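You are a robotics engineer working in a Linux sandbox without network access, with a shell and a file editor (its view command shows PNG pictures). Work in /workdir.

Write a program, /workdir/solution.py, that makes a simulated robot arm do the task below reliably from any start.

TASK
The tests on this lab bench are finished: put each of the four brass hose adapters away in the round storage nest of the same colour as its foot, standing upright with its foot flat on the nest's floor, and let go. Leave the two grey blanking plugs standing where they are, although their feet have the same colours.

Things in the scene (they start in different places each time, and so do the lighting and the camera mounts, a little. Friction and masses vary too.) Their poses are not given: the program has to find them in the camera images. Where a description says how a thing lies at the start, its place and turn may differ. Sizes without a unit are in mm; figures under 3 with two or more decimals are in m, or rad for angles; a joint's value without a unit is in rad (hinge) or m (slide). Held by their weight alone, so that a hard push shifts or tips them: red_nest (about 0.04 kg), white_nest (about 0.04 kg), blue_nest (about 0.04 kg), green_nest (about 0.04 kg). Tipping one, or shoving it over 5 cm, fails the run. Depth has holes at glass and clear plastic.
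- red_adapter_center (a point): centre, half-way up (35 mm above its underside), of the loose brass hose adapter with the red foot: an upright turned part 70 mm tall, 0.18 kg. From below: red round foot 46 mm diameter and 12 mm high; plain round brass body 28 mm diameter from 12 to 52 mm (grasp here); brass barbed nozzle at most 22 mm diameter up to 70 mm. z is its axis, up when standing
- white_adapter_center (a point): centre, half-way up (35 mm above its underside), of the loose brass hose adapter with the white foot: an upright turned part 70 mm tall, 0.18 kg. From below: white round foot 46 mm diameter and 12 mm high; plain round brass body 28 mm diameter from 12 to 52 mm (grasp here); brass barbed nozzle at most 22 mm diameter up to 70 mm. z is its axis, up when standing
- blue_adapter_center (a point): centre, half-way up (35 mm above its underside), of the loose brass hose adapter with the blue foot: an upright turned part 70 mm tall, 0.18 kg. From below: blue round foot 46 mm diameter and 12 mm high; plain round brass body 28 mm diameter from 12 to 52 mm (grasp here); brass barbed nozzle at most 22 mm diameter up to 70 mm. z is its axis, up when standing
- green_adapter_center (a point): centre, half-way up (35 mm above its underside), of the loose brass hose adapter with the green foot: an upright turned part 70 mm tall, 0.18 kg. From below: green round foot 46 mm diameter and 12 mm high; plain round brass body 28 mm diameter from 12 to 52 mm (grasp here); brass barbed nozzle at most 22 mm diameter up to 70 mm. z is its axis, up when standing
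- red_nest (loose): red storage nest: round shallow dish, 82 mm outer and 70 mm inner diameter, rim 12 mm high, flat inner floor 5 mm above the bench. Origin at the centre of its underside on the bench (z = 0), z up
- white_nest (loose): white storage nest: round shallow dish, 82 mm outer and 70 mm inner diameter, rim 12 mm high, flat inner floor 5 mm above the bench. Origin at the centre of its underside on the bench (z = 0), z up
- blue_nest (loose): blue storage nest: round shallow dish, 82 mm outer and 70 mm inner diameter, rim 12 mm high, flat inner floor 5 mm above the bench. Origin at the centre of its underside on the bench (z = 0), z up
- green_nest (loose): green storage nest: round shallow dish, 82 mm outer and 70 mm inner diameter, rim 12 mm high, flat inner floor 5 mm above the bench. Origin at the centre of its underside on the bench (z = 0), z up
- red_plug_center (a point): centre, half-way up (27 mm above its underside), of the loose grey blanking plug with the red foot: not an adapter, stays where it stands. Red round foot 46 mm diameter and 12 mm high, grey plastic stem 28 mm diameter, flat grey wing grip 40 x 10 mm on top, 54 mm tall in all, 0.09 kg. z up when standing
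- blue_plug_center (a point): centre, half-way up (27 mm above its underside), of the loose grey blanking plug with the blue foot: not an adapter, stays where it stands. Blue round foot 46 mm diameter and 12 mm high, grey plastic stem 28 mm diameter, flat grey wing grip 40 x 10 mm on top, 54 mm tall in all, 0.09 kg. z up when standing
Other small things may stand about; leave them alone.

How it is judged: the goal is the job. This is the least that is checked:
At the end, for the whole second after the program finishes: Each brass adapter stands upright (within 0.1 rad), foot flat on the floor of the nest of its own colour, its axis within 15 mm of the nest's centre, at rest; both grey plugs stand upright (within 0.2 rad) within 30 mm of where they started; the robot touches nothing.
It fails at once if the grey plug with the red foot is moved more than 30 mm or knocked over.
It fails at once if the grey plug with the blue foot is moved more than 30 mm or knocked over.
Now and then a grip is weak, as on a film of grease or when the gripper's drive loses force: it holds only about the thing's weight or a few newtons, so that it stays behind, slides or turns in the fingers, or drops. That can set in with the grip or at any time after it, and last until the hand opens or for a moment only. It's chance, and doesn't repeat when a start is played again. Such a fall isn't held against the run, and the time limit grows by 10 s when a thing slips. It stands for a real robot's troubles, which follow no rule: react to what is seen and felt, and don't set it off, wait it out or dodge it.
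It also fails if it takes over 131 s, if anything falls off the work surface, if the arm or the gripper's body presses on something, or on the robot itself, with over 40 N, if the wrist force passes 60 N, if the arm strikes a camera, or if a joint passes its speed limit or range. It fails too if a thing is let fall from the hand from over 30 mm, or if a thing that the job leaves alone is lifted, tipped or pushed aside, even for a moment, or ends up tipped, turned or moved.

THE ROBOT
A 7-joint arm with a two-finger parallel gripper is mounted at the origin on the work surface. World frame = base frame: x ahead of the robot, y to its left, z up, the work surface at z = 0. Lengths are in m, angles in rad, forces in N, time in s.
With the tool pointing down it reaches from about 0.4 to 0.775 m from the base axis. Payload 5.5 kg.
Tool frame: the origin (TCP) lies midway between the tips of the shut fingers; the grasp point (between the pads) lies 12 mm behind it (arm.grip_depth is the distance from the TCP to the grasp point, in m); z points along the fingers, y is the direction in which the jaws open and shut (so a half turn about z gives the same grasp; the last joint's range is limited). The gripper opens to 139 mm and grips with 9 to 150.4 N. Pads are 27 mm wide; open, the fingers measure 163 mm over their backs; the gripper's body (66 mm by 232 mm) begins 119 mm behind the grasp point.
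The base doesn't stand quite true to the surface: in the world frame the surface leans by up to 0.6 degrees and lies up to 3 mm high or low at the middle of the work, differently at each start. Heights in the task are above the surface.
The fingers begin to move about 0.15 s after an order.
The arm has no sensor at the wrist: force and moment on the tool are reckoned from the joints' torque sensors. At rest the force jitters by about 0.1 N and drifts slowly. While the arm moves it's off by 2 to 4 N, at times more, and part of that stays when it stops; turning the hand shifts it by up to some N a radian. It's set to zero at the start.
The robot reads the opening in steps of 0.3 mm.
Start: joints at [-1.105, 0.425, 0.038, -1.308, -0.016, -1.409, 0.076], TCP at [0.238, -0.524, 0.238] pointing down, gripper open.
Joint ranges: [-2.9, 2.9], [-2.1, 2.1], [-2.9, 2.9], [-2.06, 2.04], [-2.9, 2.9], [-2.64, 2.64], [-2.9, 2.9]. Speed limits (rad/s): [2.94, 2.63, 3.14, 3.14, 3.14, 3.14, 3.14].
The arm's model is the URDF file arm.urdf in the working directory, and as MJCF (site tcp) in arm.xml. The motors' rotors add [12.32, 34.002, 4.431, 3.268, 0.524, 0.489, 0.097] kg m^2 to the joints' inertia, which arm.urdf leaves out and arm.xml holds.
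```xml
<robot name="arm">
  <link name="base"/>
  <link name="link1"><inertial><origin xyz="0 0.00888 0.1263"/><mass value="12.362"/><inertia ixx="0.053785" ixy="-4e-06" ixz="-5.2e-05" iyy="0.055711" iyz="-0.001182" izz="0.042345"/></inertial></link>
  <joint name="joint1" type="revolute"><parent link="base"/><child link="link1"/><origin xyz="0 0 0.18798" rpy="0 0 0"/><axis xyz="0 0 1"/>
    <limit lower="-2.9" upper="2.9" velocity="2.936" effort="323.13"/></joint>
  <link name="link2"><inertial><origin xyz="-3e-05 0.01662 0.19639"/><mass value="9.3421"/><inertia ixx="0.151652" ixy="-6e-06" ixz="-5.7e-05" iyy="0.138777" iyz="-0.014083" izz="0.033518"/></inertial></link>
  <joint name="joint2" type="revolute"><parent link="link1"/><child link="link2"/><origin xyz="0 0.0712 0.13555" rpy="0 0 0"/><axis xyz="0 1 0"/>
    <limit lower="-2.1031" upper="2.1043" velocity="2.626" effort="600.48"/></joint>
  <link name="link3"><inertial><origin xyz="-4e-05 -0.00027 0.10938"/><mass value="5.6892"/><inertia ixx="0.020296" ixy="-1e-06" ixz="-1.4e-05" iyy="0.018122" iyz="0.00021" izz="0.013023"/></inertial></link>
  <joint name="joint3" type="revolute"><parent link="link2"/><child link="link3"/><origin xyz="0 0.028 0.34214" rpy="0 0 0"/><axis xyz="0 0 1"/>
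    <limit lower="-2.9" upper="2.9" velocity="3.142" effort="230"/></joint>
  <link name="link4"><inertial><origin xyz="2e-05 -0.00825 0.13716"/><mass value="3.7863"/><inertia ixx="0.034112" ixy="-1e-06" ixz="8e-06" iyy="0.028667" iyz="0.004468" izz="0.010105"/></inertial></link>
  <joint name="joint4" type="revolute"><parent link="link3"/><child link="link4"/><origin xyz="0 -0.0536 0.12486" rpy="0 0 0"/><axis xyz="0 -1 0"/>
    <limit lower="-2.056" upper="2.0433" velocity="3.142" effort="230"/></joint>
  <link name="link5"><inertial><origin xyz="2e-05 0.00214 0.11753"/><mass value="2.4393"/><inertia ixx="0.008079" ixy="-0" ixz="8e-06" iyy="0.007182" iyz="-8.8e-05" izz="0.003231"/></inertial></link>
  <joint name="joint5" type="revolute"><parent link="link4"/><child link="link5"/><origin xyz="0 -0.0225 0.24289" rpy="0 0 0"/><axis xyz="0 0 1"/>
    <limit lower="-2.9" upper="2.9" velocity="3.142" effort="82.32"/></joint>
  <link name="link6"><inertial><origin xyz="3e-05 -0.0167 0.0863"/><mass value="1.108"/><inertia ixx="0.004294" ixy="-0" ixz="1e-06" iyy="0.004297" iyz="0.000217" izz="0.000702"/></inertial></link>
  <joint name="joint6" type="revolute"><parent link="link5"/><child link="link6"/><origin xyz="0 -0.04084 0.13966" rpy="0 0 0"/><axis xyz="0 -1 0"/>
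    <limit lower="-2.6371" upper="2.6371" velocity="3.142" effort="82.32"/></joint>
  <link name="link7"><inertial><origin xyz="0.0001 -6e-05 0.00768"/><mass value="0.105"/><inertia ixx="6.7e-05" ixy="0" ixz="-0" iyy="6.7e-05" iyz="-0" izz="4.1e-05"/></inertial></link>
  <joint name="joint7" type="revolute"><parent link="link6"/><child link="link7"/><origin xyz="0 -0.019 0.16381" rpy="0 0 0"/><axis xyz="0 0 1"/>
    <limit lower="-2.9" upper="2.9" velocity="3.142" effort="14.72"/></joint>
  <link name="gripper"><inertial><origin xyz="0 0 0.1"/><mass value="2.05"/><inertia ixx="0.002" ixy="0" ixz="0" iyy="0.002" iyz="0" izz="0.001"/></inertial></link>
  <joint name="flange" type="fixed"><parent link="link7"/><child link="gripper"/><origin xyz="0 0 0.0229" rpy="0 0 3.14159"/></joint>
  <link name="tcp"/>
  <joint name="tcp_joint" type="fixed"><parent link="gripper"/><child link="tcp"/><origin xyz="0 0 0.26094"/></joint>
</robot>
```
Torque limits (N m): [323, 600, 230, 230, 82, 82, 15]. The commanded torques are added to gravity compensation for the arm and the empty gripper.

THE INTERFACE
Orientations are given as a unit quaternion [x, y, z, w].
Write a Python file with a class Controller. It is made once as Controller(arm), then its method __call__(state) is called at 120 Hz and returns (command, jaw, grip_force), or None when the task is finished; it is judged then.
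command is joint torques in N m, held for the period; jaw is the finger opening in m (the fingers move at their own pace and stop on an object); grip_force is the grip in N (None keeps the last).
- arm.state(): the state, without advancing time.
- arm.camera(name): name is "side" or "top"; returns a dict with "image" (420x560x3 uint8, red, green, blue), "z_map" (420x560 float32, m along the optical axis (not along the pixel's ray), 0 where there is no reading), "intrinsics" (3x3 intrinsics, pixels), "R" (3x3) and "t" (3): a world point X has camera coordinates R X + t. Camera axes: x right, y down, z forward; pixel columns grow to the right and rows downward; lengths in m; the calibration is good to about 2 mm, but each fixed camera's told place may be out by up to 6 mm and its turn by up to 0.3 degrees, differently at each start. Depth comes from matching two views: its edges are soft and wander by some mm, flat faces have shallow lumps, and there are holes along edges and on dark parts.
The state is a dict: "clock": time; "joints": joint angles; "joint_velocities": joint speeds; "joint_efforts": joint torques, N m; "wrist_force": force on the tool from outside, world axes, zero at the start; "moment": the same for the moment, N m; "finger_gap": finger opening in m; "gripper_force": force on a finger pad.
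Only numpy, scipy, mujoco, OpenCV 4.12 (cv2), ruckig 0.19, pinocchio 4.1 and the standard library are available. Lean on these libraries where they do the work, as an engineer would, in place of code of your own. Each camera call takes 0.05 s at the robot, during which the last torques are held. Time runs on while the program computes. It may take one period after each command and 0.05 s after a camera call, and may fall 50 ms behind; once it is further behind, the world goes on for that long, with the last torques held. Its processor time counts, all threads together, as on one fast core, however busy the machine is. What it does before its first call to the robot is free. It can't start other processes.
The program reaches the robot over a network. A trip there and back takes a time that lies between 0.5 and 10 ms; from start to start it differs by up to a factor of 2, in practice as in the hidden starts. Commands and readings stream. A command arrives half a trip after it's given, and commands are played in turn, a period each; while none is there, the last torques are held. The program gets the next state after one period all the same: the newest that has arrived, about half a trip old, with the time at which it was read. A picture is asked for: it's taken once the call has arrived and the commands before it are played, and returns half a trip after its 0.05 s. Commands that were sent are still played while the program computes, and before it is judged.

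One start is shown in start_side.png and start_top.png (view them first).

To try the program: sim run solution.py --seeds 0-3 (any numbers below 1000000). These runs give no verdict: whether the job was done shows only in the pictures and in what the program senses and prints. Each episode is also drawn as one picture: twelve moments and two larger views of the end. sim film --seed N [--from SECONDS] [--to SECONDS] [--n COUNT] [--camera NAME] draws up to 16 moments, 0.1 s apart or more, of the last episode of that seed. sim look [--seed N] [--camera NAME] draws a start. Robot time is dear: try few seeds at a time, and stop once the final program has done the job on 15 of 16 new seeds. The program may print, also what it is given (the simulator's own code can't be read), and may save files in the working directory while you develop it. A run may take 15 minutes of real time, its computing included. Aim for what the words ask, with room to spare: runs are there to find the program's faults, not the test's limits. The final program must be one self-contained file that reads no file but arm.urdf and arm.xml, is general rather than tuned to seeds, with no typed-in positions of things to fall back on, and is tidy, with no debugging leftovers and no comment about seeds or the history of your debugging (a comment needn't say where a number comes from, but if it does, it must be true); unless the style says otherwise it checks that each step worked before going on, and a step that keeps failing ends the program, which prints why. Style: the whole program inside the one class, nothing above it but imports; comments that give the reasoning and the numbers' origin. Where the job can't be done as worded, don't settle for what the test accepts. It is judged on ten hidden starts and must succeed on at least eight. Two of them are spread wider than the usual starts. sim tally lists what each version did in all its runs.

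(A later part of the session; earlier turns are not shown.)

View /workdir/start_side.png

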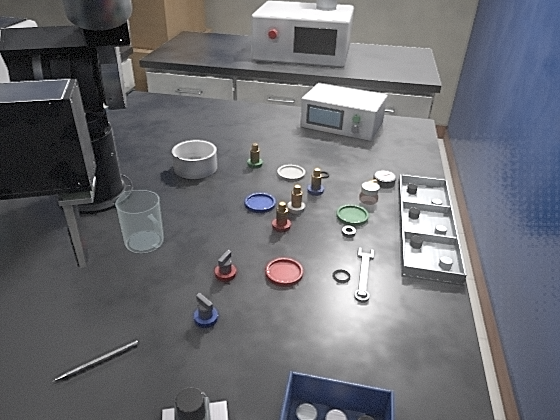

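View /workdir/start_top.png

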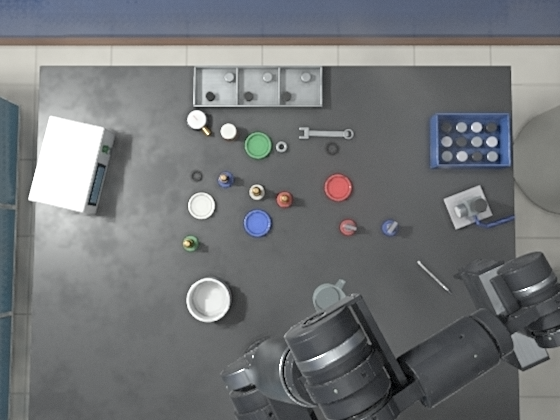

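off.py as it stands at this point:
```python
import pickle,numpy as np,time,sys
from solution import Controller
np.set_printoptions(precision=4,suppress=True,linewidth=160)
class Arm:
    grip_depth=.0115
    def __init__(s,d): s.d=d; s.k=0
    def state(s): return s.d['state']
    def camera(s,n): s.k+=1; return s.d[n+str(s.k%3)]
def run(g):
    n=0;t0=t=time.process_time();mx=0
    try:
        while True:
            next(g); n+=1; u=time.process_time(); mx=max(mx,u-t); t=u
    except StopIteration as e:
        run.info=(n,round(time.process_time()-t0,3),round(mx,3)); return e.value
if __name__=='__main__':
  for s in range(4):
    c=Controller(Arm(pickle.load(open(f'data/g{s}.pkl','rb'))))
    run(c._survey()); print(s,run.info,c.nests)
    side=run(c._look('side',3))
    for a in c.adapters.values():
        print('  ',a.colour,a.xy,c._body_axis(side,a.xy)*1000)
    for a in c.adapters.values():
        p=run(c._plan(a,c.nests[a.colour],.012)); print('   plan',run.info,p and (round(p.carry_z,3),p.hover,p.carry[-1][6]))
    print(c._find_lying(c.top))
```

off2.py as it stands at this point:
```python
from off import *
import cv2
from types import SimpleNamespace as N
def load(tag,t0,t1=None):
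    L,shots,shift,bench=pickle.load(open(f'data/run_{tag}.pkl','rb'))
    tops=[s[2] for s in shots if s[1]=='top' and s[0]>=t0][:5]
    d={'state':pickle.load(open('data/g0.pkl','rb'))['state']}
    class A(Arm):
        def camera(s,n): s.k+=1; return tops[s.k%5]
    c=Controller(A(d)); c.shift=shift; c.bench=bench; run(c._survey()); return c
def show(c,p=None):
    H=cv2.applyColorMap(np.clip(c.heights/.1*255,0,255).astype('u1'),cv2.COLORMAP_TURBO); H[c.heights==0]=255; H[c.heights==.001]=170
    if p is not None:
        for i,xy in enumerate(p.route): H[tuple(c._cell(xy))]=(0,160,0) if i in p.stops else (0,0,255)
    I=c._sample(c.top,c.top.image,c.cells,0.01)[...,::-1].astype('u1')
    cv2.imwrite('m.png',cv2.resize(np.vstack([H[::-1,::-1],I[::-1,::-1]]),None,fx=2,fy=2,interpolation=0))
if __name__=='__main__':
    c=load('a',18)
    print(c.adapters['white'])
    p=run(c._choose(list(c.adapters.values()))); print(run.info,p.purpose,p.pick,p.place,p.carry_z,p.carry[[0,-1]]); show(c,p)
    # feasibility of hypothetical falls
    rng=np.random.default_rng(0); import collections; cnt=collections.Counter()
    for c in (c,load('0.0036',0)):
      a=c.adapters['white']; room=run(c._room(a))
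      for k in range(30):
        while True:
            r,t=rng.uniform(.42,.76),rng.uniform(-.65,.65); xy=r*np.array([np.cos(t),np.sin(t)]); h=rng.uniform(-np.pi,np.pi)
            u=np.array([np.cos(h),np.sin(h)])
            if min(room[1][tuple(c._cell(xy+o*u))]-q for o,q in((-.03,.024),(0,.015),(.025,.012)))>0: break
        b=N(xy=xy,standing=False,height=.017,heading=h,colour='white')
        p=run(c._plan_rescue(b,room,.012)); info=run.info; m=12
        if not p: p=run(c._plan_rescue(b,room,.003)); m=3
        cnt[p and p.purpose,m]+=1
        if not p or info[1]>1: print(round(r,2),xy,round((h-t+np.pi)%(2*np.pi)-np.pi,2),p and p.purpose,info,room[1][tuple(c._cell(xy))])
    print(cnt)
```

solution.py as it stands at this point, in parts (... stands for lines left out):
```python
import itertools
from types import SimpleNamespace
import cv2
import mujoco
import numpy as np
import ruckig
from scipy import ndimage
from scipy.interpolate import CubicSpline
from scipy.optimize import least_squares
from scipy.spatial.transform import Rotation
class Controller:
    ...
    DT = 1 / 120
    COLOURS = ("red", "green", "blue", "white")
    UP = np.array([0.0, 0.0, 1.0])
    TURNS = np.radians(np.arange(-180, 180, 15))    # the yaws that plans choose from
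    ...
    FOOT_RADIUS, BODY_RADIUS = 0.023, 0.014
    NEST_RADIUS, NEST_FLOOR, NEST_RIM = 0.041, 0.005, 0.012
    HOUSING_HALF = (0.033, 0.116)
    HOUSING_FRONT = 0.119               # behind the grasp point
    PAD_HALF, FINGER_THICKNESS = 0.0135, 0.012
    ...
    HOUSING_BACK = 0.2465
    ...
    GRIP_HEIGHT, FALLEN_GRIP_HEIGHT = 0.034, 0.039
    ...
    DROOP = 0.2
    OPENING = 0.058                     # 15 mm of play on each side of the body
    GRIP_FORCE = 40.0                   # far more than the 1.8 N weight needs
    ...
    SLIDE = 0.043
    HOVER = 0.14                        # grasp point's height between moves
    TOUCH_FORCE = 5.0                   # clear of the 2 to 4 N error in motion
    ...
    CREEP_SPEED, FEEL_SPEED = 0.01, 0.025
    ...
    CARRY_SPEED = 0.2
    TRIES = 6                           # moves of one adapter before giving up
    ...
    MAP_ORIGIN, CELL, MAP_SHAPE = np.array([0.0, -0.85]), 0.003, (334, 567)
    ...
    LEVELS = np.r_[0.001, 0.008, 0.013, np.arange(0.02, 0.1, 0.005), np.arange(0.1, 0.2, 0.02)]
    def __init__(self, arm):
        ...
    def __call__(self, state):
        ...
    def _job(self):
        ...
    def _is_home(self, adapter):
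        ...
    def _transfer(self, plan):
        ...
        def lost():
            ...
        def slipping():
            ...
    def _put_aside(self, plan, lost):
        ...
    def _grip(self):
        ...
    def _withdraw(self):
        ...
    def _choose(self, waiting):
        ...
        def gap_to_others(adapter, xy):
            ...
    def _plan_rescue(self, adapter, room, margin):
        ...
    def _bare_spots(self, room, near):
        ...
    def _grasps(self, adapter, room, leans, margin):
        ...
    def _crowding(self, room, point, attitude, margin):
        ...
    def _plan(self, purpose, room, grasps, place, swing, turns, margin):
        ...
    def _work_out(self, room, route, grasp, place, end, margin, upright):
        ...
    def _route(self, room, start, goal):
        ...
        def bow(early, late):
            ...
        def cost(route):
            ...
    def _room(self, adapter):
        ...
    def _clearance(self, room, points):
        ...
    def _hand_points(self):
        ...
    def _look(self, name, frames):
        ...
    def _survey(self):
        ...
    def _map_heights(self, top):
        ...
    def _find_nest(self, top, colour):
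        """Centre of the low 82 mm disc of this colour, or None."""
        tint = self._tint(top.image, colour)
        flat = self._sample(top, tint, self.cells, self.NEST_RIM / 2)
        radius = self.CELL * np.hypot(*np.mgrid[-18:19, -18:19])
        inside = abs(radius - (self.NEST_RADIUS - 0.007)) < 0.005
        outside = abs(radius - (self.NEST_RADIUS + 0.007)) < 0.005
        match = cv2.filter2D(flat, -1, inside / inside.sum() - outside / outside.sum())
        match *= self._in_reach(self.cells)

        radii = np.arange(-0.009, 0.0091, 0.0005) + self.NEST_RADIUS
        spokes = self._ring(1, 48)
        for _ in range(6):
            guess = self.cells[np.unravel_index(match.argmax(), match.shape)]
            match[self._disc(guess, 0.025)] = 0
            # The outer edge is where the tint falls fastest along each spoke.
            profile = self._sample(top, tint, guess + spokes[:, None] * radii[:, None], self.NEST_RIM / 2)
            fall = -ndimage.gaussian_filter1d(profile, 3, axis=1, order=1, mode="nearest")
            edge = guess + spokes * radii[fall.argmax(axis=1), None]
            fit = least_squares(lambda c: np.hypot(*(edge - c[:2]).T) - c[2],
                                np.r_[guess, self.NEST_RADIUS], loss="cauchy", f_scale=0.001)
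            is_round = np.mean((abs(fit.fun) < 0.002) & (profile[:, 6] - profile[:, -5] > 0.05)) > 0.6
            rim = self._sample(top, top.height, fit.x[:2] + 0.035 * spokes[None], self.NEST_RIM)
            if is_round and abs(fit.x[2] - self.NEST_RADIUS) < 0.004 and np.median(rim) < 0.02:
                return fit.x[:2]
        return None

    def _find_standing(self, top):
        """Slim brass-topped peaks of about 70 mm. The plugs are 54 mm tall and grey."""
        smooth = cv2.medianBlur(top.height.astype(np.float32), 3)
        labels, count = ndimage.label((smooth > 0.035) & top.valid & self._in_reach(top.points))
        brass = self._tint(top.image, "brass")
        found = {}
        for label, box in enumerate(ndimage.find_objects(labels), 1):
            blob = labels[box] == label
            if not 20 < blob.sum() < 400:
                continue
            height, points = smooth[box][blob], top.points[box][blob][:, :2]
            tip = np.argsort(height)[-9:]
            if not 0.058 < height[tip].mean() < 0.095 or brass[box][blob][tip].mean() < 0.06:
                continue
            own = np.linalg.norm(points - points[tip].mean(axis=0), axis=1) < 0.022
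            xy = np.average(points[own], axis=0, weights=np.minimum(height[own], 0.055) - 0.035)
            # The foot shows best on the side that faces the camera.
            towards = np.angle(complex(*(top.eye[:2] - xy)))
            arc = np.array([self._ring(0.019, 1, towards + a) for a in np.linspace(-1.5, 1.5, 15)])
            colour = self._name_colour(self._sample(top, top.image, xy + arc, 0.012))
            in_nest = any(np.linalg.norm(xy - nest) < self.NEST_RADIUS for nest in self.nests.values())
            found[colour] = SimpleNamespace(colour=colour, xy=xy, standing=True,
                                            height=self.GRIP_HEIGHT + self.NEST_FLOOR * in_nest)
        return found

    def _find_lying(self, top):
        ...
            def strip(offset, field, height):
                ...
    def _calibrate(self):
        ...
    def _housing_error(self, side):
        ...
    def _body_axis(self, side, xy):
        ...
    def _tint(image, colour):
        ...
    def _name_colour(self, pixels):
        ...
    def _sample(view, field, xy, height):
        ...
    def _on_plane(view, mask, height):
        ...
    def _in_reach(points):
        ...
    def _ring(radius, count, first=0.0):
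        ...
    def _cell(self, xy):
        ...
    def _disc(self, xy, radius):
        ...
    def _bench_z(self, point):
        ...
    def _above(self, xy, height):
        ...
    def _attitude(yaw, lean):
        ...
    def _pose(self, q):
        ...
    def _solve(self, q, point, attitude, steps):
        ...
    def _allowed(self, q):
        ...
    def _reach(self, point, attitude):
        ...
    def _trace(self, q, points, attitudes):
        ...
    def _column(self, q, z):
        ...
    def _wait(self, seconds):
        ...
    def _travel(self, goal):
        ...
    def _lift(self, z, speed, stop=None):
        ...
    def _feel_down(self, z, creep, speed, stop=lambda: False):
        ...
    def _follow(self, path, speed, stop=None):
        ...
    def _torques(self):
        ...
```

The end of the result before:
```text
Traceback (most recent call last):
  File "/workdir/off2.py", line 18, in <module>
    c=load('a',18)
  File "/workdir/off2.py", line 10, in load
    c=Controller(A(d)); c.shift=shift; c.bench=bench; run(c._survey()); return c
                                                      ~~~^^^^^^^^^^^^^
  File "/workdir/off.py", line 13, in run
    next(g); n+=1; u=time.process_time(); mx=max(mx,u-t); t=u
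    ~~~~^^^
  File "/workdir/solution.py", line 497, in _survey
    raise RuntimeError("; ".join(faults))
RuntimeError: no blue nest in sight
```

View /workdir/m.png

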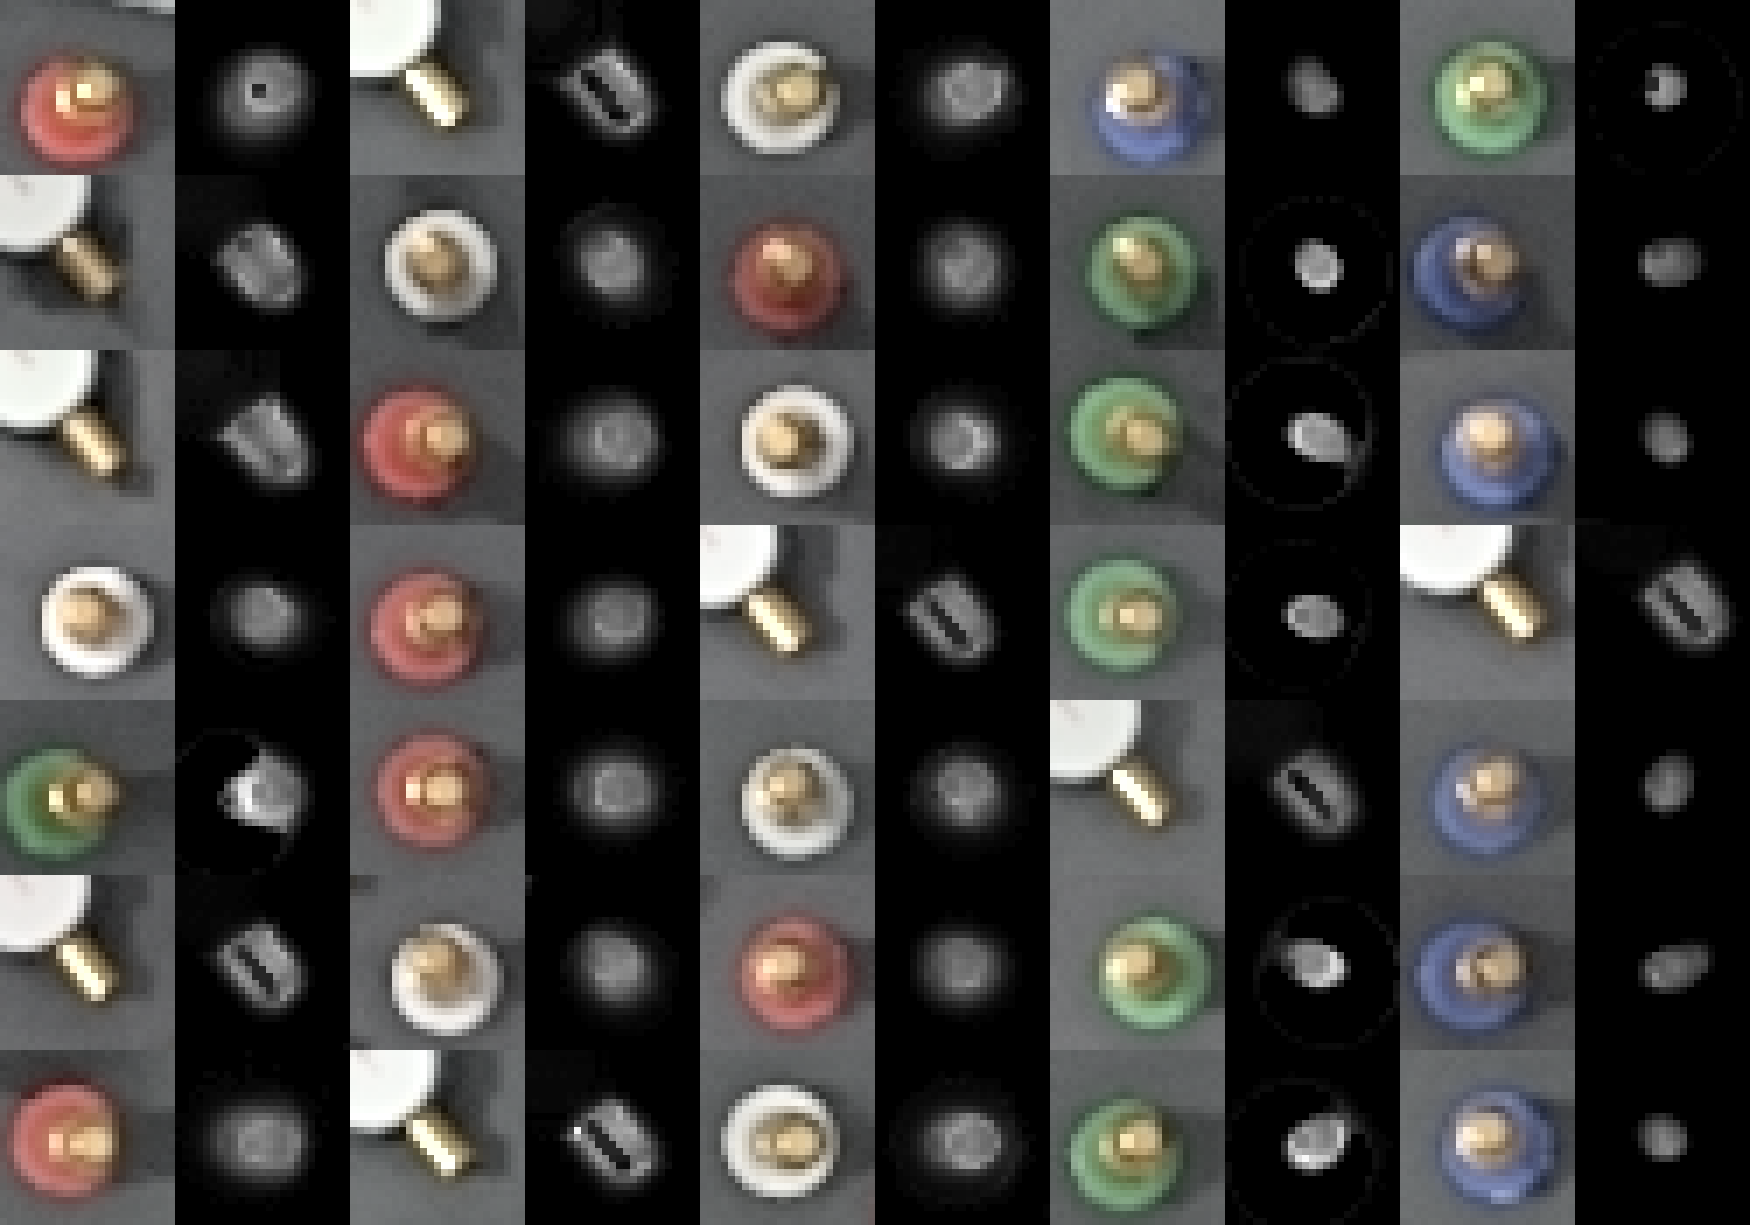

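```bash
cd /workdir; cat > dbg.py <<'E'
import re
src=open('solution.py').read().replace("            if is_round and","            print(colour,guess,fit.x,np.mean(abs(fit.fun)<.002),np.percentile(profile[:,6]-profile[:,-5],[20,50]),np.median(rim))\n            if is_round and")
exec(src)
import off,pickle,off2
off2.Controller=Controller
for tag,t in (('a',18),('0.0036',0),('0.0036',55)):
  L,shots,shift,bench=pickle.load(open(f'data/run_{tag}.pkl','rb'))
  tops=[s[2] for s in shots if s[1]=='top' and s[0]>=t][:5]
  class A(off.Arm):
    def camera(s,n): s.k+=1; return tops[s.k%5]
  c=Controller(A({'state':pickle.load(open('data/g0.pkl','rb'))['state']}))
  top=off.run(c._look('top',5))
  for k in c.COLOURS: c._find_nest(top,k)
E
python dbg.py
```

```text
red [0.486 0.29 ] [0.4875 0.2872 0.0417] 0.6666666666666666 [0.296  0.3088] 0.005723419
green [ 0.705 -0.139] [ 0.7073 -0.1434  0.0414] 0.6666666666666666 [0.1556 0.164 ] 0.005548082
blue [0.711 0.095] [0.7101 0.0902 0.0414] 0.6458333333333334 [0.1901 0.2047] 0.0067046173
white [ 0.546 -0.091] [ 0.5451 -0.091   0.0423] 1.0 [0.7396 0.8037] 0.006832109
red [ 0.447 -0.157] [ 0.4453 -0.1579  0.0418] 0.6666666666666666 [0.2767 0.3008] 0.0065335254
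green [0.51  0.026] [0.5061 0.0255 0.0411] 0.625 [0.1456 0.1697] 0.004830947
blue [0.414 0.41 ] [0.41   0.41   0.0419] 0.6041666666666666 [0.1989 0.221 ] 0.0059097074
white [ 0.642 -0.205] [ 0.6427 -0.2046  0.0423] 1.0 [0.6931 0.7865] 0.007878995
red [ 0.45  -0.157] [ 0.4453 -0.1584  0.0422] 0.5 [0.2869 0.3167] 0.006019474
red [ 0.489 -0.655] [ 0.4885 -0.6553  0.0417] 0.3125 [0.0001 0.019 ] 0.00048027016
red [0.402 0.017] [0.3976 0.0172 0.0376] 0.5 [0.0013 0.0077] 0.0007199736
red [0.393 0.041] [0.3993 0.044  0.0413] 0.3958333333333333 [0.0009 0.0087] -8.5989785e-05
red [ 0.459 -0.181] [ 0.4552 -0.1733  0.0405] 0.5833333333333334 [-0.0341  0.012 ] 0.004510599
red [ 0.468 -0.139] [ 0.4623 -0.1443  0.0403] 0.5416666666666666 [-0.0306  0.0265] 0.006960542
green [0.51  0.026] [0.506  0.0259 0.0408] 0.6875 [0.1434 0.1721] 0.0042315307
blue [0.414 0.413] [0.4101 0.4135 0.0412] 0.5 [0.1948 0.2208] 0.006304474
blue [ 0.645 -0.52 ] [ 0.645  -0.5168  0.0443] 0.5208333333333334 [0.0298 0.1062] 0.013349348
blue [ 0.462 -0.649] [ 0.4666 -0.6491  0.0404] 0.5 [-0.0038  0.0131] 0.00873776
blue [0.456 0.398] [0.459  0.4014 0.0411] 0.4166666666666667 [-0.      0.0038] 0.0015115598
blue [0.414 0.368] [0.4163 0.372  0.0374] 0.3541666666666667 [0.0004 0.0035] 0.0012411026
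blue [0.438 0.377] [0.4393 0.3764 0.0409] 0.20833333333333334 [0.0001 0.0049] 0.0021497712
white [ 0.642 -0.205] [ 0.6427 -0.2046  0.0423] 1.0 [0.6665 0.767 ] 0.00822003
```

```bash
cd /workdir; cat > edl.py <<'E'
s=open('solution.py').read()
def between(a,b,new):
    global s
    i=s.index(a); j=s.index(b,i); s=s[:i]+new+s[j:]
def rep(a,b):
    global s
    assert s.count(a)==1,(s.count(a),a); s=s.replace(a,b)
def save(): open('solution.py','w').write(s)
E
cat > ed.py <<'E'
from edl import *
between("        match *= self._in_reach(self.cells)","    def _find_standing",'''        match *= self._disc(self.nests[colour], 0.06) if colour in self.nests else self._in_reach(self.cells)

        step = 0.0005
        radii = self.NEST_RADIUS + step * np.arange(-20, 21)
        spokes = self._ring(1, 48)
        for _ in range(6):
            centre = self.cells[np.unravel_index(match.argmax(), match.shape)]
            match[self._disc(centre, 0.025)] = 0
            for _ in range(2):
                # The outer edge is where the tint along a spoke is half-way down.
                profile = self._sample(top, tint, centre + spokes[:, None] * radii[:, None], self.NEST_RIM / 2)
                inner, outer = profile[:, :12].max(axis=1), profile[:, -4:].mean(axis=1)
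                reach = radii[-1] - step * (profile[:, ::-1] > (inner + outer)[:, None] / 2).argmax(axis=1)
                edge = centre + spokes * reach[:, None]
                fit = least_squares(lambda c: np.hypot(*(edge - c[:2]).T) - c[2],
                                    np.r_[centre, self.NEST_RADIUS], loss="cauchy", f_scale=0.0015)
                centre = fit.x[:2]
            is_round = np.mean((abs(fit.fun) < 0.003) & (inner - outer > 0.06)) > 0.7
            rim = self._sample(top, top.height, centre + 0.035 * spokes[None], self.NEST_RIM)
            if is_round and abs(fit.x[2] - self.NEST_RADIUS) < 0.004 and np.median(rim) < 0.02:
                return centre
        return None

''')
save()
E
python ed.py; sed -i 's/print(colour,guess.*np.median(rim))/print(colour,fit.x,np.mean(abs(fit.fun)<.003),np.percentile(inner-outer,[20,50]),np.median(rim))/' dbg.py; python dbg.py; python off2.py
```

View /workdir/m.png

```text
red [0.4871 0.2878 0.0424] 1.0 [0.3664 0.3897] 0.0060686786
green [ 0.7062 -0.1424  0.0419] 0.9791666666666666 [0.2073 0.223 ] 0.005909403
blue [0.7105 0.0914 0.0423] 1.0 [0.2605 0.2762] 0.006954653
white [ 0.545  -0.0908  0.0416] 1.0 [0.7495 0.7951] 0.006774898
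red [ 0.4459 -0.1581  0.0425] 1.0 [0.3422 0.3869] 0.006509557
green [0.5065 0.0244 0.0419] 1.0 [0.1942 0.2158] 0.005292994
blue [0.4109 0.41   0.0425] 1.0 [0.2644 0.2833] 0.0061704936
white [ 0.6428 -0.2046  0.0417] 1.0 [0.7746 0.8075] 0.007958209
red [ 0.4473 -0.1576  0.0423] 0.9791666666666666 [0.4016 0.4365] 0.006673116
green [0.5068 0.025  0.0414] 0.9583333333333334 [0.2021 0.2267] 0.004525443
blue [0.4117 0.412  0.0424] 0.9583333333333334 [0.274  0.3038] 0.007250565
white [ 0.6428 -0.2046  0.0417] 1.0 [0.7663 0.7988] 0.008237019
namespace(colour='white', xy=array([ 0.4197, -0.1001]), standing=False, height=np.float32(0.017049978), heading=np.float64(-3.0807042121568453))
(16, 0.184, 0.028) laid to hand [ 0.4197 -0.1001  0.0203] [ 0.372  -0.274   0.0191] 0.09167819357276108 [[-0.1054  0.5047  0.     -1.6839 -0.0458 -1.2117 -0.1446]
 [-0.8031  0.3907  0.     -1.8179  0.3081 -1.      1.2264]]
0.54 [0.5393 0.0503] -1.21 None (7, 0.034, 0.03) 0.029399998
0.72 [ 0.6777 -0.251 ] 1.13 laid to hand (161, 1.601, 0.029) 0.0707721
0.53 [ 0.48   -0.2346] 0.14 None (7, 0.055, 0.048) 0.0257721
0.44 [0.3996 0.1899] 3.12 None (7, 0.047, 0.042) 0.0233907
0.44 [ 0.4446 -0.    ] 1.53 None (7, 0.045, 0.04) 0.0263628
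Counter({('stood up', 12): 28, ('laid to hand', 12): 23, ('laid to hand', 3): 4, (None, 3): 4, ('stood up', 3): 1})
```

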